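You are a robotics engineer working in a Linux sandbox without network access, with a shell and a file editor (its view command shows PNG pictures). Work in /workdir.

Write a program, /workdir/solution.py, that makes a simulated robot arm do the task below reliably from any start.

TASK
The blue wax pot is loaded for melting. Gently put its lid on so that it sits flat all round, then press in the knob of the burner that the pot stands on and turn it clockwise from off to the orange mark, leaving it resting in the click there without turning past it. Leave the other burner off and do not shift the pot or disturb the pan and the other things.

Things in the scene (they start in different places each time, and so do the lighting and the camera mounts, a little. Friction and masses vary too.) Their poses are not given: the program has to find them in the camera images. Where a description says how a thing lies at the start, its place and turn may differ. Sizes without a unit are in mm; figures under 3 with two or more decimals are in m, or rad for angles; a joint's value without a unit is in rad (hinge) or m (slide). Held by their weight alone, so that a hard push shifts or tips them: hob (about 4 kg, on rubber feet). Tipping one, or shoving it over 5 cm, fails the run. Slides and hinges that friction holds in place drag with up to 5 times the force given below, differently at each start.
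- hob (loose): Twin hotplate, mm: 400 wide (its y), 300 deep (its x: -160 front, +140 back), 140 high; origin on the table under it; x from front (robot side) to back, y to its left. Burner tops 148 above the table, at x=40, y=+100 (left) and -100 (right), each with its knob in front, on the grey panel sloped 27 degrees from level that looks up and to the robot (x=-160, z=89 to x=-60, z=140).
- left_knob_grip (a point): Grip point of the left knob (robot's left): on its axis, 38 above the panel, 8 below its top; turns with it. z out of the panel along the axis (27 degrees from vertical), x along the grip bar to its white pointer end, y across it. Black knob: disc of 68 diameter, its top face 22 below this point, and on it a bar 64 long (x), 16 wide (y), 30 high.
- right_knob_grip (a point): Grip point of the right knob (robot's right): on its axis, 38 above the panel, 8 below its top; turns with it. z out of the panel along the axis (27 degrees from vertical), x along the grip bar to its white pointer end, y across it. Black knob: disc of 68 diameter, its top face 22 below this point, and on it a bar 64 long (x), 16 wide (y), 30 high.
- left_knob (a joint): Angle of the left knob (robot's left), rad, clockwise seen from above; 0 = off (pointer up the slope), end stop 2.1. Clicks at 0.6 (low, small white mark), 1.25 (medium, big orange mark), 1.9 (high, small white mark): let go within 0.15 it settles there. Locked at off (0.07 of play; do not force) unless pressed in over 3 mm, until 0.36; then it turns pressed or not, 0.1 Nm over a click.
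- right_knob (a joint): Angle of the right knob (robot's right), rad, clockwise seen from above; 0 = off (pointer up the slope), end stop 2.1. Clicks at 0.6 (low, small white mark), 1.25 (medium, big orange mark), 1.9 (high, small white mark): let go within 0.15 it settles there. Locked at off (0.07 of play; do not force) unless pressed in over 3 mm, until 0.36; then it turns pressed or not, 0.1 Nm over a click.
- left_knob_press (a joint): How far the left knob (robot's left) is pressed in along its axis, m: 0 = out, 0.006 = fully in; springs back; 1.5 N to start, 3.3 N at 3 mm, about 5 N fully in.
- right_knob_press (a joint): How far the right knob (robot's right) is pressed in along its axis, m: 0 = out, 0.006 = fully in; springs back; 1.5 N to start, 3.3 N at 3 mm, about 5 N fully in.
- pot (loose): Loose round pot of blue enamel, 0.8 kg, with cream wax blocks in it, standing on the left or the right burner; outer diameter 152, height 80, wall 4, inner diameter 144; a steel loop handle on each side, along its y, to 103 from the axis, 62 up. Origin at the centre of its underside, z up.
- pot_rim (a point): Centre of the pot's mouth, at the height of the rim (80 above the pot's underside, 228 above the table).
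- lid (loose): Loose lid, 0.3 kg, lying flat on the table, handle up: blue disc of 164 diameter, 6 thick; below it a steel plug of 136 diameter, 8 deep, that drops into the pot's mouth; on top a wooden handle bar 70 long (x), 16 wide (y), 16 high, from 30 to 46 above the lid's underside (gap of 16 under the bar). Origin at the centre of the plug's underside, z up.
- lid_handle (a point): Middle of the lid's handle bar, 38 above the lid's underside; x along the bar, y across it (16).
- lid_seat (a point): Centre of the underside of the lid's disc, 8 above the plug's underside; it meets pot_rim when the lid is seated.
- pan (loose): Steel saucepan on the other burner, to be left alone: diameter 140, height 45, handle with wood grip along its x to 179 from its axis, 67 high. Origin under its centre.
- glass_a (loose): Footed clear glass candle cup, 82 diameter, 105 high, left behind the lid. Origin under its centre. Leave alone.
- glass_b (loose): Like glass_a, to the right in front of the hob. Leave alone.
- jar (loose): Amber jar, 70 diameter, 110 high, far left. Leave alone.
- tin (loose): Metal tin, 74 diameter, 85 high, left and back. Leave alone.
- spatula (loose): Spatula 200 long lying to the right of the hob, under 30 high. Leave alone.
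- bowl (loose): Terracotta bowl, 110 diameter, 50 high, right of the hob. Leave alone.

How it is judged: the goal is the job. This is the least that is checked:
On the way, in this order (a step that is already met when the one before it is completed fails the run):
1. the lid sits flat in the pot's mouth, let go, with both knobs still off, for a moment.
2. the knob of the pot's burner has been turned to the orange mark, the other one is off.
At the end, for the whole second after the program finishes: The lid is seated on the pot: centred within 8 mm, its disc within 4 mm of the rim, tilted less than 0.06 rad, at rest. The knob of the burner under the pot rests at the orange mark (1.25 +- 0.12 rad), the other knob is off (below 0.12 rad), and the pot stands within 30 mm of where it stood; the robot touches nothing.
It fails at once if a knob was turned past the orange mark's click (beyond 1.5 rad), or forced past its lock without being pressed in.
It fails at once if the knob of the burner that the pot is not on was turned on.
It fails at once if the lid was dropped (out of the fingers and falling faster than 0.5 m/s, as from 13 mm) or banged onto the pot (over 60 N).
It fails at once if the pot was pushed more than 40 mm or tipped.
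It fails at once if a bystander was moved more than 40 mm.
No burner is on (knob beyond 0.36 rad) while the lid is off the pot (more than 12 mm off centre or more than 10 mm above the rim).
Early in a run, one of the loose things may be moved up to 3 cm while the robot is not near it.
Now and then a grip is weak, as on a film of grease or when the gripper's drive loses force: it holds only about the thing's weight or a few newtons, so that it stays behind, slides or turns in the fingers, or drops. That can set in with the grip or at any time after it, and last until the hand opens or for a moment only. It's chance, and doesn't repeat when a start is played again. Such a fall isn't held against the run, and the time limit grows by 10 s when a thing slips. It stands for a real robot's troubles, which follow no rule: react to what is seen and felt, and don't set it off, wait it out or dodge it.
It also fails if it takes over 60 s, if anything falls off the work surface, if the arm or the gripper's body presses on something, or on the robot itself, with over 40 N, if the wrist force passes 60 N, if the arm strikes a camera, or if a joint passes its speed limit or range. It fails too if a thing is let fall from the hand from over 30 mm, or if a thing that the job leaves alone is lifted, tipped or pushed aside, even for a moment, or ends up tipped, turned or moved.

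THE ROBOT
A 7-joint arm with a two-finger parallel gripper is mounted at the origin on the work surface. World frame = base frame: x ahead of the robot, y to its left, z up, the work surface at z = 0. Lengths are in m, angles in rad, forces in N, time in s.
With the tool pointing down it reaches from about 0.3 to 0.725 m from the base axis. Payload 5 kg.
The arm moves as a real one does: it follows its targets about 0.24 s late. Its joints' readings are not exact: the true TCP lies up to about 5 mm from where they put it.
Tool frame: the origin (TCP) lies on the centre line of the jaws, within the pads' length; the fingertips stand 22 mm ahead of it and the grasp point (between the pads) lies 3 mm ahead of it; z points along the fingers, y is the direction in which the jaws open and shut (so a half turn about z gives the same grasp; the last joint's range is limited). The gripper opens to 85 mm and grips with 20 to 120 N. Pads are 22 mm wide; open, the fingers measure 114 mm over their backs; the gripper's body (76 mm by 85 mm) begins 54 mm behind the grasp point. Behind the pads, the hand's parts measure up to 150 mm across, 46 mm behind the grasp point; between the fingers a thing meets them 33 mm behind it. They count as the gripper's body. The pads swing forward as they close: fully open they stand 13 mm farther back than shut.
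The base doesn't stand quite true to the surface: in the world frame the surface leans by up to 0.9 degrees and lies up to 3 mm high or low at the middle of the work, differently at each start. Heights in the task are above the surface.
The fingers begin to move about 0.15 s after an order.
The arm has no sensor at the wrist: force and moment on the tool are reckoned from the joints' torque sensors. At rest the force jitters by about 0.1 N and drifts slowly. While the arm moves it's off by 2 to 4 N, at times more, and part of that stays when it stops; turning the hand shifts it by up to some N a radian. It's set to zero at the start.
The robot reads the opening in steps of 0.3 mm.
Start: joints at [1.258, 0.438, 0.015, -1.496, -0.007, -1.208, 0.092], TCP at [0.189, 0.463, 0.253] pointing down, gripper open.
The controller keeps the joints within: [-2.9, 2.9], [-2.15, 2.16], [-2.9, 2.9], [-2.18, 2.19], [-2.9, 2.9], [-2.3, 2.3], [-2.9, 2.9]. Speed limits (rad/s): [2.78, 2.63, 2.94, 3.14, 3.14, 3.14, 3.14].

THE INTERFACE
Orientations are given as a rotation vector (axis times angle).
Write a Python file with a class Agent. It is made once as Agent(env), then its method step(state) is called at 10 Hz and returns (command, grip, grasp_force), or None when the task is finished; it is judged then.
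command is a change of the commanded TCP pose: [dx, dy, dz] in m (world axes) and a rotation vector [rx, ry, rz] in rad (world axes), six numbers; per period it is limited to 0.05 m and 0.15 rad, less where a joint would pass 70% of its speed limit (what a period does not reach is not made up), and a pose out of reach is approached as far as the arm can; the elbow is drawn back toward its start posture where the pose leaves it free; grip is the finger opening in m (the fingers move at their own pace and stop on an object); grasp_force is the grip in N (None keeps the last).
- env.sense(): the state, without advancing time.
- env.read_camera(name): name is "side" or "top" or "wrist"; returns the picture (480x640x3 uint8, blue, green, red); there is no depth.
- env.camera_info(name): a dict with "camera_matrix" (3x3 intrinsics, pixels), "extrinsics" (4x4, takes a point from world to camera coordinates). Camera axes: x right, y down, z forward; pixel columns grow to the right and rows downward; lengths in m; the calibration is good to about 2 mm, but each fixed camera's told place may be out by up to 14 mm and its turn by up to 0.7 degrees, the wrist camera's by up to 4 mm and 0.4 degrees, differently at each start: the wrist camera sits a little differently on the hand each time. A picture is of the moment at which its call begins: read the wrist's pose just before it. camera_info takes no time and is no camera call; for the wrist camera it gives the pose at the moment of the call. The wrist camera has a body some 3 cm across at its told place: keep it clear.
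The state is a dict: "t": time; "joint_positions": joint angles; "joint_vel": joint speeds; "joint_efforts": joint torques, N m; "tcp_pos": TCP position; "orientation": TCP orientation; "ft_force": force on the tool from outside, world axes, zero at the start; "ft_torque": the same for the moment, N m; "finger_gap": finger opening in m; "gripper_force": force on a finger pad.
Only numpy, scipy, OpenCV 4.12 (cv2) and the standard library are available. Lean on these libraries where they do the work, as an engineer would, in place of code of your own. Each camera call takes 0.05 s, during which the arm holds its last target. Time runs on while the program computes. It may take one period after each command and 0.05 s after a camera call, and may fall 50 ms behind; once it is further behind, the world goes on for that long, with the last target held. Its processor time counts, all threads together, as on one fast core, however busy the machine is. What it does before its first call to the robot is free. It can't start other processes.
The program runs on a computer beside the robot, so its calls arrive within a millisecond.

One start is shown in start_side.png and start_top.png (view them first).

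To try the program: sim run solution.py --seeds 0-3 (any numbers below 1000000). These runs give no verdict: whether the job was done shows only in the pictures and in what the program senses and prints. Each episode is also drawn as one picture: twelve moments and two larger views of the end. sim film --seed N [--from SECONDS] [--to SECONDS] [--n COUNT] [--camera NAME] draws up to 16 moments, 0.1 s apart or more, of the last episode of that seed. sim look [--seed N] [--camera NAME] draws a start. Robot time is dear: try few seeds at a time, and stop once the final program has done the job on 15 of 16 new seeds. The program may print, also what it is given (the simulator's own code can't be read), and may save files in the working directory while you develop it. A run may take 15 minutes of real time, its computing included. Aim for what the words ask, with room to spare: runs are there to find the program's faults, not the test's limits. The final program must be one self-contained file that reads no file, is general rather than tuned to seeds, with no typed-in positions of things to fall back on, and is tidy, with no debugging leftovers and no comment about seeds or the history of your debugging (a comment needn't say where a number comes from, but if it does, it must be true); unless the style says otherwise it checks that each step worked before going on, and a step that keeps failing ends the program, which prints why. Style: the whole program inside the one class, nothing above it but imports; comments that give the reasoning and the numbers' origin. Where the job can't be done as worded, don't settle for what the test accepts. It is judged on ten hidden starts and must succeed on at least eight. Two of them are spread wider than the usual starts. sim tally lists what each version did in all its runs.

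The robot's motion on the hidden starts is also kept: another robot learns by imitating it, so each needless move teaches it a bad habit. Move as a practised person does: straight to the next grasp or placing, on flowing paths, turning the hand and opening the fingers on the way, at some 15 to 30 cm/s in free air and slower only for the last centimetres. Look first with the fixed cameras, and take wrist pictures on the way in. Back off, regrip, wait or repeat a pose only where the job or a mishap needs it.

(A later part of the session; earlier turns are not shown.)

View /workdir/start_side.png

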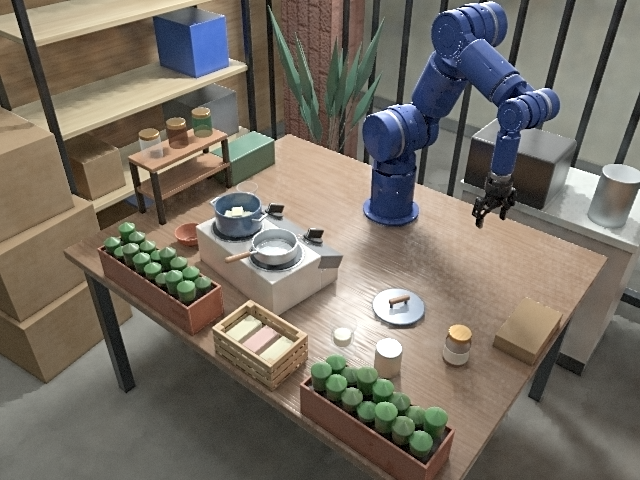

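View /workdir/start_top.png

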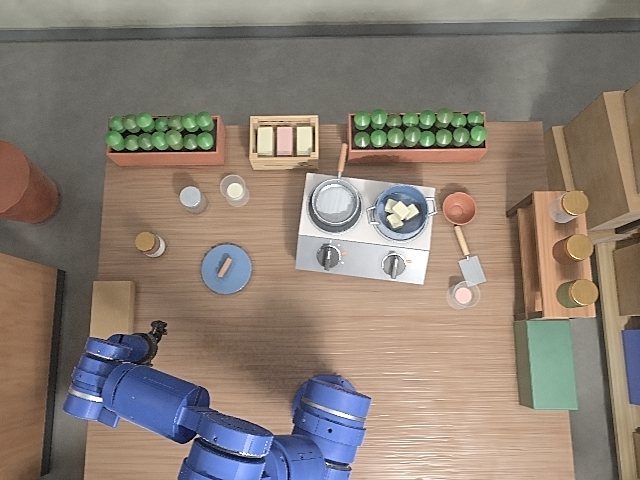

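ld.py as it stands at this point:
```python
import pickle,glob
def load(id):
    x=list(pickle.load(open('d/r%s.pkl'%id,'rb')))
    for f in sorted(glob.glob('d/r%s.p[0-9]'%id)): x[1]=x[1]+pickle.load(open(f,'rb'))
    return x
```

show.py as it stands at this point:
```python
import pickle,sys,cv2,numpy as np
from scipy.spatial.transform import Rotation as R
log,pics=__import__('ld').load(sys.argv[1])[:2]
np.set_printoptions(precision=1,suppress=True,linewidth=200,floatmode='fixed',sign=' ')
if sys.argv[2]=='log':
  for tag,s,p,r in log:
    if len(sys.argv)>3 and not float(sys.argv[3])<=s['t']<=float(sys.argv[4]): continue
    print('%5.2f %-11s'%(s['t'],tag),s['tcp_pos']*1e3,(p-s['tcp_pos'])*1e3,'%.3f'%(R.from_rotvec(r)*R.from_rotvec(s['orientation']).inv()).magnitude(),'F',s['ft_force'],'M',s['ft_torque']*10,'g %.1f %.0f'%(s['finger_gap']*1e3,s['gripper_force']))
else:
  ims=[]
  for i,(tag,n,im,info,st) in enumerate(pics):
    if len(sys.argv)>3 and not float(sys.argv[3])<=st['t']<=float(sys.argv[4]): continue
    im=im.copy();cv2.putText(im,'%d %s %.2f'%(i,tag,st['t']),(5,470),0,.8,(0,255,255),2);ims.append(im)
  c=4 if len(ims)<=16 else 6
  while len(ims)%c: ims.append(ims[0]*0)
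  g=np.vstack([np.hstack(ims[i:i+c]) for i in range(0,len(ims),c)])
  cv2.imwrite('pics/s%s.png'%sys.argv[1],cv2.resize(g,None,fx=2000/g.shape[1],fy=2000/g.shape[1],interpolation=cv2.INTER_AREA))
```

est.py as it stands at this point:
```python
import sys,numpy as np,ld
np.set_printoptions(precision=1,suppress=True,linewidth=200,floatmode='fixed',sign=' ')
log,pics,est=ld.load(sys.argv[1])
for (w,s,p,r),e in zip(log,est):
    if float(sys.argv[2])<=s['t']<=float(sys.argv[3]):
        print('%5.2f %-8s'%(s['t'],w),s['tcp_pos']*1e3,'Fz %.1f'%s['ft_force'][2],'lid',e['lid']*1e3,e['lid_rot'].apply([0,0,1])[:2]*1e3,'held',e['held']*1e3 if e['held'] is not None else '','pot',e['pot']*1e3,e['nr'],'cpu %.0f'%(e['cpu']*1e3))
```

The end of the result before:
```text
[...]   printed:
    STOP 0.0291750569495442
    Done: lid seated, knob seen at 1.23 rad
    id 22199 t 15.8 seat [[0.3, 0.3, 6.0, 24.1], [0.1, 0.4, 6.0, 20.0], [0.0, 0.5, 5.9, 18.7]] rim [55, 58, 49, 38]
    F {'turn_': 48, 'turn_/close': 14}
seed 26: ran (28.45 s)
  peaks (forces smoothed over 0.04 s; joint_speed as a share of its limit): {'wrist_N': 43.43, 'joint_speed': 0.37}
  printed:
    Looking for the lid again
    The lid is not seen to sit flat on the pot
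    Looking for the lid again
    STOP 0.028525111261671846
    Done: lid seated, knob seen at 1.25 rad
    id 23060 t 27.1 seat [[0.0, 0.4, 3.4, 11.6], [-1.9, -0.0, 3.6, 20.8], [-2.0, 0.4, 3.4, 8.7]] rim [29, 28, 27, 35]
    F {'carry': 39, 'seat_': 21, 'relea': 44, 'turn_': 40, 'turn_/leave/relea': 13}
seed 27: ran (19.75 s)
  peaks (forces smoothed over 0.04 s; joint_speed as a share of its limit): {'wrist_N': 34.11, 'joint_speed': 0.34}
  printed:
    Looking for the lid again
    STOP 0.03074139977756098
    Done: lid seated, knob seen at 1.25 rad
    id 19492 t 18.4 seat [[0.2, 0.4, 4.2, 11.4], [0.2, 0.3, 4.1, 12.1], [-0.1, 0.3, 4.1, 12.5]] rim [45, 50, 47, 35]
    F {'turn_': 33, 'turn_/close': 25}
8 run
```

```bash
cd /workdir; cat > kt.py <<'E'
import ld,sys,numpy as np
from scipy.spatial.transform import Rotation as R
np.set_printoptions(precision=1,suppress=True,linewidth=200,floatmode='fixed',sign=' ')
for id in sys.argv[1:]:
    log,_,est=ld.load(id);k0=None;print(id)
    for (w,s,p,r),e in zip(log,est):
        if w.startswith('turn_') and 'leave' not in w:
            K=R.from_euler('z',e['knob_yaw'])*R.from_euler('y',-.4716);b=K.inv().apply(R.from_rotvec(s['orientation']).apply([1,0,0]))
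            k0=e['knob'] if k0 is None else k0
            x=K.inv().apply(s['tcp_pos']-k0)*1e3
            if x[2]<36: print('%.2f %5.2f'%(s['t'],-np.arctan2(b[1],b[0])),'at',x,'cmd',K.inv().apply(p-k0)*1e3,'F',K.inv().apply(s['ft_force']),'q',' '.join('%.3f'%q for q in s['joint_positions']),'g%.0f'%s['gripper_force'])
E
python3 kt.py 20972 22199; python3 show.py 23060 p 2.8 15; python3 est.py 23060 2.8 22 | cut -c1-170
```

View /workdir/pics/s23060.png

```text
20972
10.50 -0.00 at [  0.7   0.3  35.4] cmd [-0.0 -0.0 33.8] F [ 0.4 -1.8  0.5] q 0.242 0.332 -0.190 -2.082 0.089 -0.512 0.010 g0
10.60 -0.00 at [  0.7   0.5  35.0] cmd [-0.0 -0.0 33.8] F [ 0.3 -2.2  0.8] q 0.242 0.333 -0.190 -2.082 0.090 -0.510 0.009 g0
10.70 -0.00 at [  0.5   0.6  34.6] cmd [-0.0 -0.0 33.8] F [ 0.3 -2.0  0.9] q 0.242 0.334 -0.190 -2.082 0.091 -0.510 0.008 g0
10.80 -0.00 at [  0.2   0.7  34.3] cmd [-0.0 -0.0 33.8] F [ 0.2 -3.0  1.3] q 0.242 0.335 -0.190 -2.082 0.092 -0.510 0.007 g0
10.90 -0.00 at [  0.2   0.6  34.1] cmd [-0.0 -0.0 32.2] F [ 2.2 -7.9  1.7] q 0.242 0.336 -0.190 -2.082 0.092 -0.509 0.007 g36
11.00 -0.00 at [  0.2   0.6  34.0] cmd [-0.0  0.0 31.9] F [ 2.6 -7.7  1.6] q 0.242 0.336 -0.190 -2.082 0.092 -0.509 0.006 g36
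11.10 -0.00 at [  0.2   0.7  33.6] cmd [-0.0 -0.0 31.5] F [  3.0 -11.1   1.8] q 0.242 0.337 -0.190 -2.082 0.093 -0.507 0.005 g36
11.20 -0.00 at [  0.2   0.7  32.9] cmd [-0.0  0.0 31.2] F [  4.5 -11.8   2.4] q 0.242 0.339 -0.190 -2.082 0.093 -0.506 0.005 g36
11.30 -0.00 at [  0.1   0.7  32.3] cmd [-0.0 -0.0 30.8] F [  5.8 -12.5   3.0] q 0.242 0.341 -0.190 -2.082 0.094 -0.504 0.004 g37
11.40 -0.00 at [  0.1   0.7  31.8] cmd [-0.0 -0.0 30.5] F [  6.7 -13.7   3.4] q 0.242 0.342 -0.190 -2.082 0.095 -0.503 0.003 g37
11.50 -0.00 at [  0.1   0.8  31.4] cmd [-0.0  0.0 30.1] F [  7.3 -14.9   3.7] q 0.242 0.343 -0.191 -2.082 0.095 -0.502 0.002 g37
11.60 -0.00 at [  0.0   0.8  31.0] cmd [-0.0 -0.0 29.8] F [  8.2 -15.8   4.2] q 0.242 0.344 -0.191 -2.082 0.096 -0.500 0.002 g37
11.70 -0.00 at [-0.0  0.8 30.7] cmd [-0.0  0.0 29.4] F [  9.0 -16.7   4.3] q 0.242 0.345 -0.191 -2.082 0.096 -0.499 0.001 g37
11.80 -0.00 at [-0.0  0.9 30.3] cmd [-0.0 -0.0 29.1] F [  9.8 -17.7   4.5] q 0.242 0.346 -0.191 -2.082 0.097 -0.498 0.000 g37
11.90 -0.00 at [-0.1  0.9 29.9] cmd [-0.0 -0.0 28.7] F [ 10.9 -18.6   4.9] q 0.242 0.347 -0.191 -2.082 0.097 -0.497 -0.000 g37
12.00 -0.00 at [-0.1  0.9 29.5] cmd [-0.0  0.0 28.4] F [ 11.5 -19.5   5.3] q 0.242 0.348 -0.191 -2.082 0.098 -0.496 -0.001 g38
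12.10 -0.00 at [-0.1  0.9 29.2] cmd [-0.0 -0.0 28.0] F [ 12.3 -20.0   5.6] q 0.242 0.349 -0.191 -2.082 0.098 -0.495 -0.002 g38
12.20 -0.00 at [-0.1  1.0 28.8] cmd [-0.0  0.0 27.7] F [ 12.8 -20.9   5.9] q 0.242 0.350 -0.191 -2.082 0.099 -0.494 -0.002 g38
12.30 -0.00 at [-0.2  1.0 28.4] cmd [ 0.2 -0.2 29.7] F [ 13.6 -21.5  10.4] q 0.242 0.351 -0.191 -2.082 0.099 -0.493 -0.003 g38
12.40 -0.00 at [-0.3  1.0 28.2] cmd [ 0.4 -0.5 29.8] F [ 16.1 -22.3  18.9] q 0.242 0.352 -0.191 -2.082 0.100 -0.493 -0.003 g40
12.50 -0.00 at [-0.2  1.1 28.2] cmd [ 0.5 -0.8 29.9] F [ 14.0 -25.3  18.1] q 0.242 0.352 -0.191 -2.081 0.102 -0.493 -0.003 g40
12.60  0.01 at [-0.1  1.0 28.2] cmd [ 0.7 -1.0 30.0] F [ 11.1 -21.0  18.2] q 0.239 0.352 -0.192 -2.080 0.109 -0.493 -0.003 g39
12.70  0.03 at [-0.0  0.7 28.0] cmd [ 0.7 -1.1 30.1] F [  6.8 -11.9  25.0] q 0.233 0.352 -0.192 -2.079 0.123 -0.493 0.000 g39
12.80  0.06 at [-0.1  0.4 28.1] cmd [ 0.8 -1.1 30.2] F [  9.2   1.3  24.1] q 0.224 0.352 -0.192 -2.076 0.143 -0.497 0.008 g38
12.90  0.11 at [-0.3 -0.0 28.1] cmd [ 0.9 -0.9 30.2] F [  8.9  16.1  25.6] q 0.211 0.352 -0.191 -2.072 0.169 -0.502 0.018 g37
13.00  0.16 at [-0.4  0.0 27.9] cmd [ 1.0 -0.7 30.2] F [ 11.1  15.2  33.8] q 0.197 0.352 -0.189 -2.067 0.198 -0.507 0.031 g38
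13.10  0.22 at [-0.4  0.1 27.7] cmd [ 1.2 -0.5 30.2] F [ 12.4  17.1  43.8] q 0.180 0.352 -0.186 -2.064 0.228 -0.511 0.046 g40
13.20  0.28 at [-0.4  0.1 27.6] cmd [ 1.3 -0.2 30.2] F [ 12.7  18.2  48.5] q 0.164 0.351 -0.184 -2.061 0.260 -0.516 0.061 g41
13.30  0.34 at [-0.4  0.2 27.7] cmd [ 1.5 -0.0 31.4] F [ 13.1  16.1  43.0] q 0.148 0.350 -0.183 -2.059 0.292 -0.519 0.077 g40
13.40  0.40 at [-0.3  0.3 27.8] cmd [  1.6   0.1  32.6] F [ 12.1  13.5  41.8] q 0.132 0.349 -0.181 -2.057 0.325 -0.522 0.094 g39
13.50  0.46 at [-0.3  0.4 28.0] cmd [  1.7   0.3  33.8] F [ 10.8  11.2  32.7] q 0.116 0.348 -0.180 -2.056 0.359 -0.525 0.112 g38
13.60  0.53 at [-0.1  0.5 28.5] cmd [  1.8   0.4  34.7] F [  7.7   9.6  11.7] q 0.099 0.345 -0.180 -2.056 0.397 -0.528 0.133 g35
13.70  0.61 at [  0.2   0.7  29.2] cmd [  1.8   0.4  34.7] F [-0.1  4.4  2.2] q 0.080 0.343 -0.180 -2.057 0.439 -0.532 0.156 g34
13.80  0.70 at [  0.6   1.0  30.1] cmd [  1.7   0.4  34.7] F [-10.4  -3.8   1.8] q 0.060 0.340 -0.180 -2.057 0.483 -0.537 0.180 g34
13.90  0.78 at [  0.6   1.1  30.6] cmd [  1.7   0.3  34.7] F [-8.3 -6.6  2.0] q 0.040 0.337 -0.180 -2.061 0.530 -0.538 0.204 g34
14.00  0.87 at [  0.6   1.3  31.0] cmd [  1.6   0.2  34.7] F [ -7.3 -12.7   2.8] q 0.019 0.334 -0.180 -2.067 0.579 -0.538 0.227 g34
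14.10  0.96 at [  0.5   1.6  31.3] cmd [  1.5   0.1  34.7] F [ -5.0 -18.2   1.9] q -0.001 0.332 -0.181 -2.073 0.629 -0.537 0.248 g34
14.20  1.04 at [  0.6   1.8  31.5] cmd [ 1.5 -0.2 34.7] F [ -4.9 -21.1   1.9] q -0.020 0.330 -0.181 -2.079 0.676 -0.537 0.267 g35
14.30  1.11 at [  0.6   1.7  31.5] cmd [ 1.5 -0.3 34.7] F [ -3.8 -15.8   2.2] q -0.035 0.329 -0.182 -2.086 0.718 -0.535 0.282 g34
14.40  1.16 at [  0.6   1.7  31.6] cmd [ 1.4 -0.4 34.7] F [ -3.7 -13.1   2.9] q -0.047 0.328 -0.183 -2.091 0.751 -0.533 0.294 g34
14.50  1.20 at [  0.6   1.6  31.7] cmd [ 1.4 -0.5 34.7] F [ -3.0 -11.8   3.2] q -0.054 0.327 -0.184 -2.095 0.773 -0.532 0.301 g34
22199
11.00 -0.00 at [  0.7   0.4  35.4] cmd [-0.0 -0.0 33.8] F [-1.9  1.6  2.7] q 0.306 0.406 -0.174 -1.988 0.020 -0.538 0.250 g0
11.10 -0.00 at [  0.5   0.6  34.9] cmd [-0.0 -0.0 33.8] F [-1.8  1.4  2.9] q 0.306 0.407 -0.174 -1.988 0.021 -0.537 0.249 g0
11.20 -0.00 at [  0.2   0.8  34.6] cmd [-0.0 -0.0 33.8] F [-1.9  1.7  3.0] q 0.306 0.408 -0.174 -1.988 0.022 -0.536 0.248 g0
11.30 -0.00 at [-0.1  0.6 34.3] cmd [-0.0 -0.0 33.8] F [  0.2 -13.5   3.7] q 0.306 0.409 -0.174 -1.988 0.023 -0.536 0.247 g8
11.40 -0.00 at [-0.2  0.5 34.1] cmd [-0.0 -0.0 32.2] F [  5.3 -16.3   4.2] q 0.306 0.409 -0.174 -1.988 0.023 -0.536 0.247 g35
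11.50 -0.00 at [-0.2  0.6 34.0] cmd [-0.0 -0.0 31.9] F [  3.7 -17.0   4.4] q 0.306 0.410 -0.174 -1.988 0.023 -0.535 0.246 g35
11.60 -0.00 at [-0.2  0.6 33.6] cmd [-0.0 -0.0 31.5] F [  4.5 -17.3   4.5] q 0.306 0.411 -0.174 -1.988 0.023 -0.534 0.245 g35
11.70 -0.00 at [-0.3  0.6 32.8] cmd [-0.0 -0.0 31.2] F [  6.4 -17.7   5.0] q 0.306 0.413 -0.174 -1.988 0.023 -0.533 0.245 g35
11.80 -0.00 at [-0.4  0.6 32.2] cmd [-0.0 -0.0 30.8] F [  8.9 -18.8   5.2] q 0.306 0.414 -0.174 -1.988 0.023 -0.531 0.244 g35
11.90 -0.00 at [-0.4  0.5 31.8] cmd [-0.0 -0.0 30.5] F [  9.2 -15.4   5.3] q 0.306 0.415 -0.175 -1.988 0.024 -0.530 0.243 g35
12.00 -0.00 at [-0.4  0.5 31.4] cmd [-0.0 -0.0 30.1] F [  9.8 -14.8   5.5] q 0.306 0.416 -0.175 -1.988 0.025 -0.529 0.242 g35
12.10 -0.00 at [-0.5  0.4 31.0] cmd [-0.0  0.0 29.8] F [ 10.6 -15.0   5.3] q 0.306 0.417 -0.175 -1.988 0.026 -0.527 0.241 g35
12.20 -0.00 at [-0.5  0.4 30.6] cmd [-0.0  0.0 29.4] F [ 11.5 -14.0   5.6] q 0.306 0.418 -0.176 -1.988 0.027 -0.526 0.241 g35
12.30 -0.00 at [-0.6  0.4 30.2] cmd [-0.0  0.0 29.1] F [ 12.2 -13.5   5.7] q 0.306 0.419 -0.176 -1.988 0.028 -0.525 0.240 g35
12.40 -0.00 at [-0.6  0.4 29.9] cmd [-0.0  0.0 28.7] F [ 13.2 -13.3   5.9] q 0.306 0.420 -0.176 -1.988 0.028 -0.524 0.239 g35
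12.50 -0.00 at [-0.7  0.4 29.5] cmd [-0.0  0.0 28.4] F [ 14.1 -12.8   6.2] q 0.306 0.421 -0.177 -1.987 0.029 -0.523 0.238 g35
12.60 -0.00 at [-0.7  0.3 29.2] cmd [ 0.2 -0.2 30.5] F [ 13.6 -12.6  12.4] q 0.306 0.422 -0.177 -1.987 0.030 -0.523 0.238 g36
12.70 -0.00 at [-0.6  0.3 29.0] cmd [ 0.4 -0.3 30.6] F [ 12.7 -11.7  19.5] q 0.306 0.423 -0.177 -1.987 0.031 -0.523 0.237 g36
12.80  0.00 at [-0.6  0.4 29.0] cmd [ 0.5 -0.5 30.6] F [ 13.2 -13.9  18.3] q 0.306 0.423 -0.178 -1.986 0.033 -0.523 0.237 g36
12.90  0.01 at [-0.7  0.6 29.1] cmd [ 0.7 -0.7 30.7] F [ 14.4 -20.1  16.0] q 0.306 0.423 -0.179 -1.986 0.039 -0.523 0.237 g37
13.00  0.03 at [-0.7  0.6 28.9] cmd [ 1.0 -1.0 30.8] F [ 15.1 -18.6  20.6] q 0.302 0.423 -0.180 -1.984 0.050 -0.523 0.244 g37
13.10  0.06 at [-0.7  0.3 28.7] cmd [ 1.1 -1.1 31.0] F [ 14.7 -10.8  32.8] q 0.295 0.423 -0.180 -1.982 0.068 -0.523 0.254 g38
13.20  0.11 at [-0.7 -0.1 28.3] cmd [ 1.4 -1.2 31.0] F [16.4 -3.3 45.0] q 0.284 0.423 -0.180 -1.980 0.093 -0.523 0.267 g39
13.30  0.16 at [-0.6 -0.4 28.2] cmd [ 1.5 -1.1 31.0] F [ 14.5   8.4  45.8] q 0.273 0.421 -0.179 -1.978 0.122 -0.523 0.283 g39
13.40  0.22 at [-0.7 -0.6 28.6] cmd [ 1.7 -0.9 31.0] F [ 14.2  16.5  32.5] q 0.260 0.419 -0.179 -1.978 0.152 -0.523 0.301 g37
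13.50  0.28 at [-0.8 -0.5 28.7] cmd [ 2.0 -0.8 31.0] F [ 16.9  13.3  28.0] q 0.247 0.416 -0.177 -1.977 0.181 -0.522 0.319 g36
13.60  0.34 at [-0.7 -0.5 28.8] cmd [ 2.2 -0.6 32.2] F [ 14.5  12.5  26.5] q 0.233 0.414 -0.176 -1.977 0.212 -0.521 0.339 g36
13.70  0.40 at [-0.5 -0.4 28.8] cmd [ 2.3 -0.5 33.4] F [  9.8  11.0  24.4] q 0.220 0.412 -0.174 -1.977 0.243 -0.520 0.359 g35
13.80  0.46 at [-0.1 -0.2 29.2] cmd [ 2.3 -0.5 34.6] F [  0.3   6.6  11.6] q 0.207 0.409 -0.173 -1.978 0.276 -0.519 0.381 g33
13.90  0.53 at [-0.1 -0.2 29.6] cmd [ 2.3 -0.5 35.5] F [-0.6  8.0  6.3] q 0.193 0.405 -0.173 -1.981 0.313 -0.516 0.405 g32
14.00  0.61 at [-0.1 -0.2 30.4] cmd [ 2.3 -0.5 35.5] F [-0.3  7.1  5.4] q 0.178 0.399 -0.172 -1.986 0.354 -0.510 0.432 g32
14.10  0.70 at [-0.1 -0.1 31.5] cmd [ 2.3 -0.5 35.5] F [-0.1  7.6  4.2] q 0.162 0.392 -0.172 -1.993 0.399 -0.503 0.459 g32
14.20  0.79 at [-0.1 -0.1 32.3] cmd [ 2.3 -0.4 35.5] F [-1.1  7.4  2.8] q 0.145 0.386 -0.171 -2.002 0.446 -0.495 0.487 g32
14.30  0.88 at [-0.1 -0.0 32.7] cmd [ 2.3 -0.4 35.5] F [-0.9  7.5  3.3] q 0.129 0.380 -0.170 -2.011 0.495 -0.484 0.514 g32
14.40  0.96 at [-0.1  0.0 32.8] cmd [ 2.3 -0.4 35.5] F [ 0.5  7.1  3.6] q 0.112 0.375 -0.167 -2.022 0.546 -0.472 0.539 g32
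14.50  1.05 at [-0.1  0.0 32.9] cmd [ 2.3 -0.4 35.5] F [ 0.6  7.5  4.3] q 0.096 0.371 -0.165 -2.032 0.594 -0.460 0.561 g32
14.60  1.12 at [-0.1  0.0 33.0] cmd [ 2.4 -0.3 35.5] F [ 0.1  8.1  4.7] q 0.083 0.367 -0.162 -2.042 0.635 -0.450 0.579 g32
14.70  1.17 at [-0.1  0.1 33.0] cmd [ 2.4 -0.3 35.5] F [ 0.7  8.7  4.9] q 0.073 0.363 -0.160 -2.049 0.668 -0.442 0.593 g32
14.80  1.21 at [-0.1  0.1 33.1] cmd [ 2.4 -0.2 35.5] F [ 0.7  9.1  4.1] q 0.067 0.361 -0.159 -2.054 0.691 -0.436 0.602 g32
 2.85 pick_/settl [ 400.2  280.1   49.0] Fz 0.1 lid [ 396.2  283.3    5.3] [-7.8 18.7] held  pot [609.9 -33.5 228.0] [] cpu 0
 2.95 pick_/settl [ 399.1  281.0   42.0] Fz -0.3 lid [ 396.2  283.3    5.3] [-7.8 18.7] held  pot [609.9 -33.5 228.0] [] cpu 0
 3.05 pick_/close [ 398.0  283.4   39.2] Fz -0.0 lid [ 396.2  283.3    5.3] [-7.8 18.7] held  pot [609.9 -33.5 228.0] [] cpu 0
 3.15 pick_/close [ 396.7  285.0   37.5] Fz -0.1 lid [ 396.2  283.3    5.3] [-7.8 18.7] held  pot [609.9 -33.5 228.0] [] cpu 0
 3.25 pick_/close [ 395.2  285.7   36.1] Fz -0.3 lid [ 396.2  283.3    5.3] [-7.8 18.7] held  pot [609.9 -33.5 228.0] [] cpu 0
 3.35 pick_/close [ 394.4  285.0   35.0] Fz 0.2 lid [ 396.2  283.3    5.3] [-7.8 18.7] held  pot [609.9 -33.5 228.0] [] cpu 0
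 3.45 carry    [ 394.9  284.4   35.1] Fz -3.2 lid [ 397.8  282.3    7.6] [ 11.6   3.2] held [ 3.1 -0.0 27.5] pot [609.9 -33.5 228.0] [] cpu 29
 3.60 carry    [ 395.2  283.8   36.8] Fz -3.1 lid [ 398.0  281.7    7.8] [ 11.0   1.9] held [ 2.9 -0.0 29.0] pot [609.9 -33.5 228.0] [] cpu 19
 3.75 carry    [ 396.3  284.2   45.3] Fz -5.2 lid [ 398.6  281.8    9.4] [ 33.1 -34.2] held [  2.6   0.4  36.0] pot [609.9 -33.5 228.0] [] cpu 27
 3.90 carry    [ 393.4  282.1   62.2] Fz -5.1 lid [ 396.8  279.5   12.0] [ 86.6 -45.1] held [ 3.6 -0.3 50.3] pot [609.9 -33.5 228.0] [] cpu 29
 4.05 recov    [ 394.5  283.3   89.7] Fz -3.2 lid [ 396.1  280.0   10.4] [  1.4  13.2] held [  2.0   0.8  79.3] pot [609.9 -33.5 228.0] [] cpu 48
 4.20 recov    [ 395.6  284.1  120.4] Fz -2.2 lid [ 396.1  280.0   10.4] [  1.4  13.2] held [  2.0   0.8  79.3] pot [609.9 -33.5 228.0] [] cpu 0
 4.30 recov/settl [ 396.1  284.5  135.6] Fz -1.8 lid [ 396.1  280.0   10.4] [  1.4  13.2] held [  2.0   0.8  79.3] pot [609.9 -33.5 228.0] [] cpu 0
 4.40 pick_    [ 396.4  283.9  144.7] Fz -2.1 lid [ 395.6  279.7    8.4] [ 8.0  8.2] held [  2.0   0.8  79.3] pot [609.9 -33.5 228.0] [] cpu 77
 4.60 pick_    [ 396.9  281.8  151.3] Fz -0.9 lid [ 395.5  279.9    8.0] [ 11.9   8.1] held [  2.0   0.8  79.3] pot [609.9 -33.5 228.0] [] cpu 18
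 4.75 pick_    [ 395.7  284.6  150.6] Fz -0.0 lid [ 395.3  280.1    7.9] [ 7.7  7.9] held [  2.0   0.8  79.3] pot [609.9 -33.5 228.0] [] cpu 37
 4.90 pick_    [ 399.1  285.2  142.1] Fz 0.8 lid [ 395.6  279.5    6.7] [  2.9  10.4] held [  2.0   0.8  79.3] pot [609.9 -33.5 228.0] [] cpu 25
 5.05 pick_    [ 398.7  282.2  115.4] Fz -0.0 lid [ 395.5  279.8    5.8] [  1.4  16.5] held [  2.0   0.8  79.3] pot [609.9 -33.5 228.0] [] cpu 25
 5.20 pick_    [ 398.2  281.3   83.8] Fz -0.4 lid [ 395.8  279.7    5.7] [  6.2  10.6] held [  2.0   0.8  79.3] pot [609.9 -33.5 228.0] [] cpu 29
 5.35 pick_/settl [ 397.1  280.4   56.8] Fz -2.1 lid [ 395.8  279.7    5.7] [  6.2  10.6] held [  2.0   0.8  79.3] pot [609.9 -33.5 228.0] [] cpu 0
 5.45 pick_/settl [ 396.1  280.2   45.3] Fz -1.8 lid [ 395.8  279.7    5.7] [  6.2  10.6] held [  2.0   0.8  79.3] pot [609.9 -33.5 228.0] [] cpu 0
 5.55 pick_/close [ 396.1  280.2   40.0] Fz -0.7 lid [ 395.8  279.7    5.7] [  6.2  10.6] held [  2.0   0.8  79.3] pot [609.9 -33.5 228.0] [] cpu 0
 5.65 pick_/close [ 396.5  280.7   38.3] Fz 0.2 lid [ 395.8  279.7    5.7] [  6.2  10.6] held [  2.0   0.8  79.3] pot [609.9 -33.5 228.0] [] cpu 0
 5.75 pick_/close [ 396.2  280.9   37.5] Fz 0.5 lid [ 395.8  279.7    5.7] [  6.2  10.6] held [  2.0   0.8  79.3] pot [609.9 -33.5 228.0] [] cpu 0
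 5.85 pick_/close [ 395.5  280.8   36.9] Fz 0.2 lid [ 395.8  279.7    5.7] [  6.2  10.6] held [  2.0   0.8  79.3] pot [609.9 -33.5 228.0] [] cpu 0
 5.95 carry    [ 395.8  280.7   36.8] Fz 38.4 lid [ 396.8  279.7    7.7] [ 13.3   2.4] held [  1.3   0.0  29.2] pot [609.9 -33.5 228.0] [] cpu 23
 6.10 carry    [ 396.0  280.7   37.0] Fz -3.5 lid [ 397.0  279.6    7.7] [ 12.6   2.3] held [  1.3   0.0  29.3] pot [609.9 -33.5 228.0] [] cpu 21
 6.25 carry    [ 394.7  279.5   43.0] Fz -4.8 lid [ 395.5  278.4   13.7] [ 13.5   6.8] held [  1.3   0.0  29.3] pot [609.9 -33.5 228.0] [] cpu 23
 6.40 carry    [ 392.4  277.9   61.3] Fz -5.5 lid [ 393.1  276.7   32.0] [ 19.4   8.3] held [  1.3   0.0  29.3] pot [609.9 -33.5 228.0] [] cpu 16
 6.55 carry    [ 394.0  279.6   90.3] Fz -5.5 lid [ 394.9  278.6   61.1] [ 17.2   5.0] held [ 1.3 -0.0 29.3] pot [609.9 -33.5 228.0] [] cpu 22
 6.70 carry    [ 395.1  279.3  122.5] Fz -5.6 lid [ 396.0  278.4   93.3] [ 14.6   3.9] held [ 1.3 -0.0 29.2] pot [609.9 -33.5 228.0] [] cpu 13
 6.85 carry    [ 395.4  279.1  152.8] Fz -6.3 lid [ 396.5  278.2  123.6] [ 11.5   4.1] held [ 1.3 -0.0 29.3] pot [609.9 -33.5 228.0] [] cpu 24
 7.00 carry    [ 397.6  275.8  180.1] Fz -6.5 lid [ 398.7  275.0  150.8] [ 10.9   3.2] held [ 1.3 -0.0 29.2] pot [609.9 -33.5 228.0] [] cpu 19
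 7.15 carry    [ 405.4  264.5  208.4] Fz -4.8 lid [ 406.5  263.8  179.1] [ 11.5   4.0] held [ 1.3 -0.1 29.3] pot [609.9 -33.5 228.0] [] cpu 20
 7.30 carry    [ 418.3  246.9  237.3] Fz -5.4 lid [ 419.5  246.2  208.0] [ 3.7  2.4] held [  1.2   0.0  29.3] pot [609.9 -33.5 228.0] [] cpu 19
< truncated lines 118-129 >
...] Fz -3.4 lid [621.9 -28.7 262.1] [ 2.4 -2.1] held [  1.4   0.1  29.5] pot [629.5 -36.4 218.9] [29, 30, 36] cpu 25
 9.25 seat_    [625.5 -32.3 280.3] Fz -4.1 lid [627.0 -32.4 250.9] [-4.8  5.2] held [ 1.3 -0.1 29.3] pot [629.5 -36.4 218.9] [29, 30, 36] cpu 24
 9.40 seat_    [626.7 -34.8 274.8] Fz -3.3 lid [628.3 -35.0 245.5] [-5.2  6.8] held [ 1.2 -0.1 29.3] pot [629.5 -36.4 218.9] [29, 30, 36] cpu 26
 9.55 seat_    [627.5 -35.0 271.5] Fz -3.7 lid [629.1 -35.2 242.2] [-17.0   6.2] held [ 1.2 -0.1 29.3] pot [629.5 -36.4 218.9] [29, 30, 36] cpu 27
 9.70 seat_    [627.7 -35.2 267.2] Fz -3.2 lid [629.2 -35.4 237.8] [-2.7  3.2] held [ 1.2 -0.1 29.3] pot [629.5 -36.4 218.9] [29, 30, 36] cpu 16
 9.85 seat_    [628.6 -36.0 263.9] Fz -3.8 lid [629.2 -35.4 237.8] [-2.7  3.2] held [ 1.2 -0.1 29.3] pot [629.5 -36.4 218.9] [29, 30, 36] cpu 0
 9.95 seat_    [628.4 -36.5 262.6] Fz -3.5 lid [629.2 -35.4 237.8] [-2.7  3.2] held [ 1.2 -0.1 29.3] pot [629.5 -36.4 218.9] [29, 30, 36] cpu 0
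10.05 seat_    [628.9 -36.0 260.5] Fz -3.6 lid [629.2 -35.4 237.8] [-2.7  3.2] held [ 1.2 -0.1 29.3] pot [629.5 -36.4 218.9] [29, 30, 36] cpu 0
10.15 seat_    [628.2 -35.9 257.8] Fz 20.9 lid [629.2 -35.4 237.8] [-2.7  3.2] held [ 1.2 -0.1 29.3] pot [629.5 -36.4 218.9] [29, 30, 36] cpu 0
10.25 relea    [628.4 -36.0 257.5] Fz 43.0 lid [629.6 -36.1 228.1] [11.1 -4.3] held [ 1.0 -0.0 29.4] pot [629.5 -36.4 218.9] [29, 30, 36] cpu 24
10.40 reach    [628.3 -36.0 255.8] Fz 0.1 lid [629.5 -36.1 228.3] [16.1 -2.9] held [ 1.0 -0.0 29.4] pot [629.5 -36.4 218.9] [29, 30, 36] cpu 25
10.55 reach    [628.2 -36.1 255.2] Fz -0.7 lid [629.7 -36.1 228.4] [18.5 -0.7] held [ 1.0 -0.0 29.4] pot [629.5 -36.4 218.9] [29, 30, 36] cpu 31
10.70 reach    [627.8 -35.9 261.0] Fz -1.6 lid [629.4 -36.2 229.0] [ 4.3 -3.0] held [ 1.0 -0.0 29.4] pot [629.5 -36.4 218.9] [29, 30, 36] cpu 35
10.85 reach    [620.0 -35.8 273.1] Fz -2.0 lid [628.4 -36.0 229.1] [-5.0 -1.9] held [ 1.0 -0.0 29.4] pot [629.5 -36.4 218.9] [29, 30, 36] cpu 36
11.00 recov    [607.4 -35.0 282.7] Fz -1.2 lid [627.8 -36.0 228.7] [ 2.0 -0.6] held [ 1.0 -0.0 29.4] pot [629.5 -36.4 218.9] [29, 30, 36] cpu 49
11.15 recov    [584.5 -33.4 287.6] Fz -0.8 lid [627.8 -36.0 228.7] [ 2.0 -0.6] held [ 1.0 -0.0 29.4] pot [629.5 -36.4 218.9] [29, 30, 36] cpu 1
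11.25 recov/hover [572.0 -33.1 293.6] Fz -2.1 lid [627.9 -36.2 228.5] [-0.1 -4.1] held [ 1.0 -0.0 29.4] pot [629.5 -36.4 218.9] [29, 30, 36] cpu 61
11.40 recov/hover [568.6 -31.1 300.3] Fz -3.9 lid [627.9 -36.2 228.5] [-0.1 -4.1] held [ 1.0 -0.0 29.4] pot [629.5 -36.4 218.9] [29, 30, 36] cpu 0
11.50 recov/hover [568.5 -30.7 300.6] Fz -4.0 lid [627.9 -36.2 228.5] [-0.1 -4.1] held [ 1.0 -0.0 29.4] pot [629.5 -36.4 218.9] [29, 30, 36] cpu 1
11.60 recov/hover [564.4 -31.0 304.4] Fz -4.3 lid [627.9 -36.2 228.5] [-0.1 -4.1] held [ 1.0 -0.0 29.4] pot [629.5 -36.4 218.9] [29, 30, 36] cpu 0
11.70 recov/hover [566.0 -30.5 318.2] Fz -2.6 lid [627.9 -36.2 228.5] [-0.1 -4.1] held [ 1.0 -0.0 29.4] pot [629.5 -36.4 218.9] [29, 30, 36] cpu 0
11.80 recov/hover [571.4 -29.8 333.2] Fz -3.6 lid [627.9 -36.2 228.5] [-0.1 -4.1] held [ 1.0 -0.0 29.4] pot [629.5 -36.4 218.9] [29, 30, 36] cpu 0
11.90 recov/hover [578.6 -29.4 342.9] Fz -3.3 lid [627.9 -36.2 228.5] [-0.1 -4.1] held [ 1.0 -0.0 29.4] pot [629.5 -36.4 218.9] [29, 30, 36] cpu 0
12.00 recov/hover [587.0 -30.2 348.4] Fz -2.5 lid [627.9 -36.2 228.5] [-0.1 -4.1] held [ 1.0 -0.0 29.4] pot [629.5 -36.4 218.9] [29, 30, 36] cpu 0
12.10 recov/hover [598.4 -31.4 351.5] Fz -2.6 lid [627.9 -36.2 228.5] [-0.1 -4.1] held [ 1.0 -0.0 29.4] pot [629.5 -36.4 218.9] [29, 30, 36] cpu 0
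12.20 recov/hover/settl [611.7 -31.8 350.5] Fz -2.1 lid [627.9 -36.2 228.5] [-0.1 -4.1] held [ 1.0 -0.0 29.4] pot [629.5 -36.4 218.9] [29, 30, 36] cpu 0
12.30 recov/hover/settl [620.8 -32.0 345.6] Fz -2.4 lid [627.9 -36.2 228.5] [-0.1 -4.1] held [ 1.0 -0.0 29.4] pot [629.5 -36.4 218.9] [29, 30, 36] cpu 0
12.40 pick_    [624.2 -33.3 341.8] Fz -2.4 lid [629.2 -35.9 228.5] [10.6 -2.2] held [ 1.0 -0.0 29.4] pot [629.5 -36.4 218.9] [29, 30, 36] cpu 132
12.60 pick_    [627.0 -35.1 341.3] Fz -1.2 lid [629.2 -35.8 228.5] [10.5 -2.9] held [ 1.0 -0.0 29.4] pot [629.5 -36.4 218.9] [29, 30, 36] cpu 25
12.75 pick_    [627.5 -35.8 338.0] Fz 0.1 lid [629.1 -35.9 228.2] [14.8 -3.4] held [ 1.0 -0.0 29.4] pot [629.5 -36.4 218.9] [29, 30, 36] cpu 31
12.90 pick_    [631.1 -34.6 323.5] Fz -0.3 lid [629.1 -35.6 226.6] [ 9.0 -3.9] held [ 1.0 -0.0 29.4] pot [629.5 -36.4 218.9] [29, 30, 36] cpu 36
13.05 pick_    [631.0 -33.5 298.3] Fz -0.7 lid [629.2 -36.0 226.0] [10.9 -0.5] held [ 1.0 -0.0 29.4] pot [629.5 -36.4 218.9] [29, 30, 36] cpu 32
13.20 pick_/settl [630.1 -35.5 273.9] Fz -0.2 lid [629.2 -36.0 226.0] [10.9 -0.5] held [ 1.0 -0.0 29.4] pot [629.5 -36.4 218.9] [29, 30, 36] cpu 0
13.30 pick_/settl [629.1 -36.6 264.2] Fz -0.4 lid [629.2 -36.0 226.0] [10.9 -0.5] held [ 1.0 -0.0 29.4] pot [629.5 -36.4 218.9] [29, 30, 36] cpu 0
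13.40 pick_/close [629.7 -37.6 260.0] Fz 1.0 lid [629.2 -36.0 226.0] [10.9 -0.5] held [ 1.0 -0.0 29.4] pot [629.5 -36.4 218.9] [29, 30, 36] cpu 0
13.50 pick_/close [630.0 -37.7 258.2] Fz 0.8 lid [629.2 -36.0 226.0] [10.9 -0.5] held [ 1.0 -0.0 29.4] pot [629.5 -36.4 218.9] [29, 30, 36] cpu 0
13.60 pick_/close [629.9 -36.8 257.4] Fz 0.6 lid [629.2 -36.0 226.0] [10.9 -0.5] held [ 1.0 -0.0 29.4] pot [629.5 -36.4 218.9] [29, 30, 36] cpu 0
13.70 pick_/close [629.9 -36.3 257.3] Fz 0.1 lid [629.2 -36.0 226.0] [10.9 -0.5] held [ 1.0 -0.0 29.4] pot [629.5 -36.4 218.9] [29, 30, 36] cpu 0
13.80 carry    [629.9 -36.3 257.4] Fz 4.0 lid [629.7 -36.2 228.4] [15.3 -1.9] held [ 0.0 -0.1 29.0] pot [629.5 -36.4 218.9] [] cpu 24
13.95 carry    [629.6 -36.3 257.4] Fz -0.8 lid [629.4 -36.3 228.6] [16.2 -1.3] held [ 0.0 -0.1 28.8] pot [629.5 -36.4 218.9] [] cpu 22
14.10 carry    [628.1 -35.5 262.9] Fz -5.1 lid [627.6 -35.4 234.2] [24.2 -0.2] held [ 0.0 -0.1 28.7] pot [629.5 -36.4 218.9] [] cpu 19
14.25 carry    [629.8 -32.7 276.2] Fz -6.7 lid [629.4 -32.6 247.4] [16.1 -2.8] held [-0.0 -0.1 28.8] pot [629.5 -36.4 218.9] [] cpu 24
14.40 carry    [630.4 -33.7 292.2] Fz -6.8 lid [630.1 -33.7 263.3] [ 7.8 -5.1] held [-0.0 -0.0 28.9] pot [629.5 -36.4 218.9] [] cpu 26
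14.55 carry    [629.6 -37.1 302.0] Fz -6.6 lid [629.4 -37.0 273.1] [ 7.1 -4.6] held [ 0.0 -0.0 28.9] pot [629.5 -36.4 218.9] [] cpu 28
14.70 carry    [627.7 -47.5 307.6] Fz -5.5 lid [627.6 -47.5 278.7] [ 0.6 -1.5] held [-0.0 -0.1 28.9] pot [629.5 -36.4 218.9] [] cpu 19
14.85 carry    [616.8 -67.3 307.7] Fz -5.5 lid [616.5 -67.1 278.9] [ 10.8   1.0] held [ 0.1 -0.2 28.8] pot [629.5 -36.4 218.9] [] cpu 23
15.00 carry    [607.2 -95.3 307.1] Fz -5.7 lid [607.0 -95.3 278.2] [ 17.4   0.5] held [ 0.0 -0.0 28.9] pot [626.8 -41.2 226.9] [29] cpu 58
15.15 carry    [ 599.3 -117.8  305.5] Fz -5.7 lid [ 599.2 -117.8  276.5] [13.6 -0.1] held [ 0.0 -0.1 29.0] pot [627.0 -41.1 227.0] [29, 28] cpu 31
15.30 carry    [ 593.0 -134.4  303.5] Fz -6.6 lid [ 592.9 -134.4  274.3] [-4.1  1.8] held [-0.0 -0.1 29.2] pot [627.0 -41.1 227.0] [29, 28] cpu 20
15.45 carry    [ 587.3 -149.0  302.7] Fz -5.3 lid [ 587.3 -148.9  273.7] [-4.9  2.8] held [-0.0 -0.1 29.0] pot [627.0 -41.1 227.0] [29, 28] cpu 18
15.60 carry    [ 583.0 -161.7  302.5] Fz -5.2 lid [ 582.9 -161.6  273.5] [-1.2  2.9] held [ 0.0 -0.2 29.0] pot [627.0 -41.1 227.0] [29, 28] cpu 20
15.75 carry    [ 581.4 -167.2  302.5] Fz -4.7 lid [ 581.3 -167.1  273.4] [-6.5  0.9] held [-0.1 -0.1 29.0] pot [627.0 -41.1 227.0] [29, 28] cpu 20
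15.90 carry    [ 582.6 -162.8  302.5] Fz -5.6 lid [ 582.6 -162.7  273.5] [-2.6  0.9] held [-0.0 -0.1 29.0] pot [627.0 -41.1 227.0] [29, 28] cpu 25
16.05 carry    [ 590.1 -141.2  302.6] Fz -6.3 lid [ 590.1 -141.0  273.5] [-3.7  1.7] held [ 0.0 -0.2 29.0] pot [627.0 -41.1 227.0] [29, 28] cpu 16
16.20 carry    [ 601.4 -112.3  301.8] Fz -4.6 lid [ 601.5 -112.1  272.7] [-0.4  1.7] held [ 0.0 -0.1 29.1] pot [626.0 -45.8 232.9] [29, 28, 27] cpu 45
16.35 carry    [609.2 -90.0 299.6] Fz -4.9 lid [609.2 -89.9 270.7] [ 9.6 -5.5] held [-0.0  0.0 28.8] pot [628.1 -35.8 224.9] [29, 28, 27, 35] cpu 55
16.50 carry    [614.9 -75.2 298.0] Fz -4.6 lid [614.9 -75.1 269.2] [-0.1 -4.8] held [ 0.0 -0.1 28.8] pot [628.2 -36.5 225.6] [28, 27, 35, 28] cpu 38
16.65 carry    [619.1 -58.7 294.1] Fz -4.6 lid [619.1 -58.4 265.3] [-4.1  4.3] held [ 0.1 -0.3 28.8] pot [628.2 -36.5 225.6] [28, 27, 35, 28] cpu 15
16.80 seat_    [624.9 -42.9 287.0] Fz -5.0 lid [625.0 -42.9 258.1] [-3.6 -0.9] held [-0.0 -0.0 28.8] pot [628.2 -36.5 225.6] [28, 27, 35, 28] cpu 13
16.95 seat_    [627.4 -38.1 279.8] Fz -4.4 lid [627.4 -38.0 250.9] [ 1.5 -3.5] held [-0.0 -0.1 28.9] pot [628.2 -36.5 225.6] [28, 27, 35, 28] cpu 15
17.10 seat_    [629.3 -37.7 276.7] Fz -3.6 lid [629.3 -37.6 247.8] [-2.0 -5.8] held [-0.0 -0.0 28.9] pot [628.2 -36.5 225.6] [28, 27, 35, 28] cpu 25
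17.25 seat_    [628.9 -36.3 273.0] Fz -4.1 lid [628.9 -36.2 244.2] [ 1.6 -4.6] held [ 0.0 -0.1 28.8] pot [628.2 -36.5 225.6] [28, 27, 35, 28] cpu 22
17.40 seat_    [628.9 -34.1 269.8] Fz -4.8 lid [628.9 -36.2 244.2] [ 1.6 -4.6] held [ 0.0 -0.1 28.8] pot [628.2 -36.5 225.6] [28, 27, 35, 28] cpu 0
17.50 seat_    [629.1 -33.2 268.3] Fz -5.4 lid [628.9 -36.2 244.2] [ 1.6 -4.6] held [ 0.0 -0.1 28.8] pot [628.2 -36.5 225.6] [28, 27, 35, 28] cpu 0
17.60 seat_    [628.9 -34.3 267.1] Fz -5.6 lid [628.9 -36.2 244.2] [ 1.6 -4.6] held [ 0.0 -0.1 28.8] pot [628.2 -36.5 225.6] [28, 27, 35, 28] cpu 0
17.70 seat_    [628.6 -35.9 265.6] Fz -5.7 lid [628.9 -36.2 244.2] [ 1.6 -4.6] held [ 0.0 -0.1 28.8] pot [628.2 -36.5 225.6] [28, 27, 35, 28] cpu 0
17.80 seat_    [628.3 -36.6 264.4] Fz -5.8 lid [628.9 -36.2 244.2] [ 1.6 -4.6] held [ 0.0 -0.1 28.8] pot [628.2 -36.5 225.6] [28, 27, 35, 28] cpu 2
17.90 seat_    [628.4 -36.6 263.6] Fz -5.7 lid [628.9 -36.2 244.2] [ 1.6 -4.6] held [ 0.0 -0.1 28.8] pot [628.2 -36.5 225.6] [28, 27, 35, 28] cpu 0
18.00 seat_    [628.5 -36.7 263.1] Fz -6.0 lid [628.9 -36.2 244.2] [ 1.6 -4.6] held [ 0.0 -0.1 28.8] pot [628.2 -36.5 225.6] [28, 27, 35, 28] cpu 0
18.10 seat_    [628.5 -36.8 262.6] Fz -5.8 lid [628.9 -36.2 244.2] [ 1.6 -4.6] held [ 0.0 -0.1 28.8] pot [628.2 -36.5 225.6] [28, 27, 35, 28] cpu 1
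18.20 seat_    [628.4 -37.0 262.2] Fz -6.0 lid [628.9 -36.2 244.2] [ 1.6 -4.6] held [ 0.0 -0.1 28.8] pot [628.2 -36.5 225.6] [28, 27, 35, 28] cpu 1
18.30 seat_    [628.5 -37.0 261.8] Fz -5.9 lid [628.9 -36.2 244.2] [ 1.6 -4.6] held [ 0.0 -0.1 28.8] pot [628.2 -36.5 225.6] [28, 27, 35, 28] cpu 0
18.40 seat_    [628.4 -36.6 261.1] Fz -6.0 lid [628.9 -36.2 244.2] [ 1.6 -4.6] held [ 0.0 -0.1 28.8] pot [628.2 -36.5 225.6] [28, 27, 35, 28] cpu 1
18.50 seat_    [628.3 -36.5 259.9] Fz -6.1 lid [628.9 -36.2 244.2] [ 1.6 -4.6] held [ 0.0 -0.1 28.8] pot [628.2 -36.5 225.6] [28, 27, 35, 28] cpu 1
18.60 seat_    [628.2 -36.4 259.2] Fz -6.4 lid [628.9 -36.2 244.2] [ 1.6 -4.6] held [ 0.0 -0.1 28.8] pot [628.2 -36.5 225.6] [28, 27, 35, 28] cpu 0
18.70 seat_    [628.3 -36.4 258.8] Fz -6.2 lid [628.9 -36.2 244.2] [ 1.6 -4.6] held [ 0.0 -0.1 28.8] pot [628.2 -36.5 225.6] [28, 27, 35, 28] cpu 0
18.80 seat_    [628.3 -36.3 258.4] Fz -5.9 lid [628.9 -36.2 244.2] [ 1.6 -4.6] held [ 0.0 -0.1 28.8] pot [628.2 -36.5 225.6] [28, 27, 35, 28] cpu 0
18.90 seat_    [628.3 -36.4 258.1] Fz -4.7 lid [628.9 -36.2 244.2] [ 1.6 -4.6] held [ 0.0 -0.1 28.8] pot [628.2 -36.5 225.6] [28, 27, 35, 28] cpu 0
19.00 seat_    [628.4 -36.4 257.8] Fz -2.4 lid [628.9 -36.2 244.2] [ 1.6 -4.6] held [ 0.0 -0.1 28.8] pot [628.2 -36.5 225.6] [28, 27, 35, 28] cpu 0
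19.10 seat_    [628.5 -36.4 257.5] Fz -0.5 lid [628.9 -36.2 244.2] [ 1.6 -4.6] held [ 0.0 -0.1 28.8] pot [628.2 -36.5 225.6] [28, 27, 35, 28] cpu 0
19.20 relea    [628.5 -36.4 257.3] Fz 5.1 lid [628.3 -36.3 228.5] [15.8 -0.1] held [-0.3 -0.1 28.8] pot [628.2 -36.5 225.6] [28, 27, 35, 28] cpu 18
19.35 reach    [628.5 -36.1 257.3] Fz -2.5 lid [628.3 -36.2 228.5] [15.8 -1.7] held [-0.3 -0.1 28.8] pot [628.2 -36.5 225.6] [28, 27, 35, 28] cpu 30
19.50 reach    [628.5 -36.1 257.3] Fz -2.6 lid [628.3 -36.2 228.4] [11.7 -2.6] held [-0.3 -0.1 28.8] pot [628.2 -36.5 225.6] [28, 27, 35, 28] cpu 26
19.65 reach    [627.5 -35.6 258.7] Fz -3.8 lid [628.2 -36.0 229.0] [11.6 -1.3] held [-0.3 -0.1 28.8] pot [628.2 -36.5 225.6] [28, 27, 35, 28] cpu 32
19.80 reach    [620.0 -34.7 270.6] Fz -2.5 lid [626.2 -36.5 229.2] [-19.1  -8.3] held [-0.3 -0.1 28.8] pot [628.2 -36.5 225.6] [28, 27, 35, 28] cpu 33
19.95 reach    [605.6 -34.0 282.7] Fz -1.8 lid [626.2 -36.0 229.0] [-8.7  0.0] held [-0.3 -0.1 28.8] pot [628.2 -36.5 225.6] [28, 27, 35, 28] cpu 27
20.10 reach    [582.8 -31.4 288.3] Fz -1.3 lid [626.2 -36.0 229.0] [-8.7  0.0] held [-0.3 -0.1 28.8] pot [628.2 -36.5 225.6] [28, 27, 35, 28] cpu 14
20.25 reach    [549.6 -28.5 290.6] Fz -0.9 lid [626.2 -36.0 229.0] [-8.7  0.0] held [-0.3 -0.1 28.8] pot [628.2 -36.5 225.6] [28, 27, 35, 28] cpu 11
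20.40 reach    [511.5 -25.3 289.4] Fz -2.8 lid [626.2 -36.0 229.0] [-8.7  0.0] held [-0.3 -0.1 28.8] pot [628.2 -36.5 225.6] [28, 27, 35, 28] cpu 8
20.55 reach    [476.5 -22.2 282.4] Fz -1.2 lid [626.2 -36.0 229.0] [-8.7  0.0] held [-0.3 -0.1 28.8] pot [628.2 -36.5 225.6] [28, 27, 35, 28] cpu 18
20.70 reach    [453.1 -20.1 270.2] Fz -1.5 lid [626.2 -36.0 229.0] [-8.7  0.0] held [-0.3 -0.1 28.8] pot [628.2 -36.5 225.6] [28, 27, 35, 28] cpu 23
20.85 reach    [441.1 -20.4 257.0] Fz -0.2 lid [626.2 -36.0 229.0] [-8.7  0.0] held [-0.3 -0.1 28.8] pot [628.2 -36.5 225.6] [28, 27, 35, 28] cpu 22
21.00 reach    [441.2 -21.6 242.7] Fz 0.1 lid [626.2 -36.0 229.0] [-8.7  0.0] held [-0.3 -0.1 28.8] pot [628.2 -36.5 225.6] [28, 27, 35, 28] cpu 19
21.15 reach    [447.2 -21.9 216.9] Fz -0.5 lid [626.2 -36.0 229.0] [-8.7  0.0] held [-0.3 -0.1 28.8] pot [628.2 -36.5 225.6] [28, 27, 35, 28] cpu 25
21.30 turn_    [452.5 -21.0 187.0] Fz -1.1 lid [626.2 -36.0 229.0] [-8.7  0.0] held [-0.3 -0.1 28.8] pot [628.2 -36.5 225.6] [28, 27, 35, 28] cpu 0
21.40 turn_    [454.9 -20.4 172.8] Fz -0.1 lid [626.2 -36.0 229.0] [-8.7  0.0] held [-0.3 -0.1 28.8] pot [628.2 -36.5 225.6] [28, 27, 35, 28] cpu 1
21.50 turn_    [457.7 -20.4 163.9] Fz 0.3 lid [626.2 -36.0 229.0] [-8.7  0.0] held [-0.3 -0.1 28.8] pot [628.2 -36.5 225.6] [28, 27, 35, 28] cpu 0
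21.60 turn_    [459.9 -21.8 157.8] Fz -0.5 lid [626.2 -36.0 229.0] [-8.7  0.0] held [-0.3 -0.1 28.8] pot [628.2 -36.5 225.6] [28, 27, 35, 28] cpu 0
21.70 turn_    [460.7 -23.2 153.3] Fz -1.2 lid [626.2 -36.0 229.0] [-8.7  0.0] held [-0.3 -0.1 28.8] pot [628.2 -36.5 225.6] [28, 27, 35, 28] cpu 0
21.80 turn_    [460.7 -24.0 150.8] Fz -1.5 lid [626.2 -36.0 229.0] [-8.7  0.0] held [-0.3 -0.1 28.8] pot [628.2 -36.5 225.6] [28, 27, 35, 28] cpu 0
21.90 turn_/close [460.5 -25.0 149.6] Fz -1.6 lid [626.2 -36.0 229.0] [-8.7  0.0] held [-0.3 -0.1 28.8] pot [628.2 -36.5 225.6] [28, 27, 35, 28] cpu 0
22.00 turn_/close [460.1 -26.1 148.9] Fz -1.5 lid [626.2 -36.0 229.0] [-8.7  0.0] held [-0.3 -0.1 28.8] pot [628.2 -36.5 225.6] [28, 27, 35, 28] cpu 0
```

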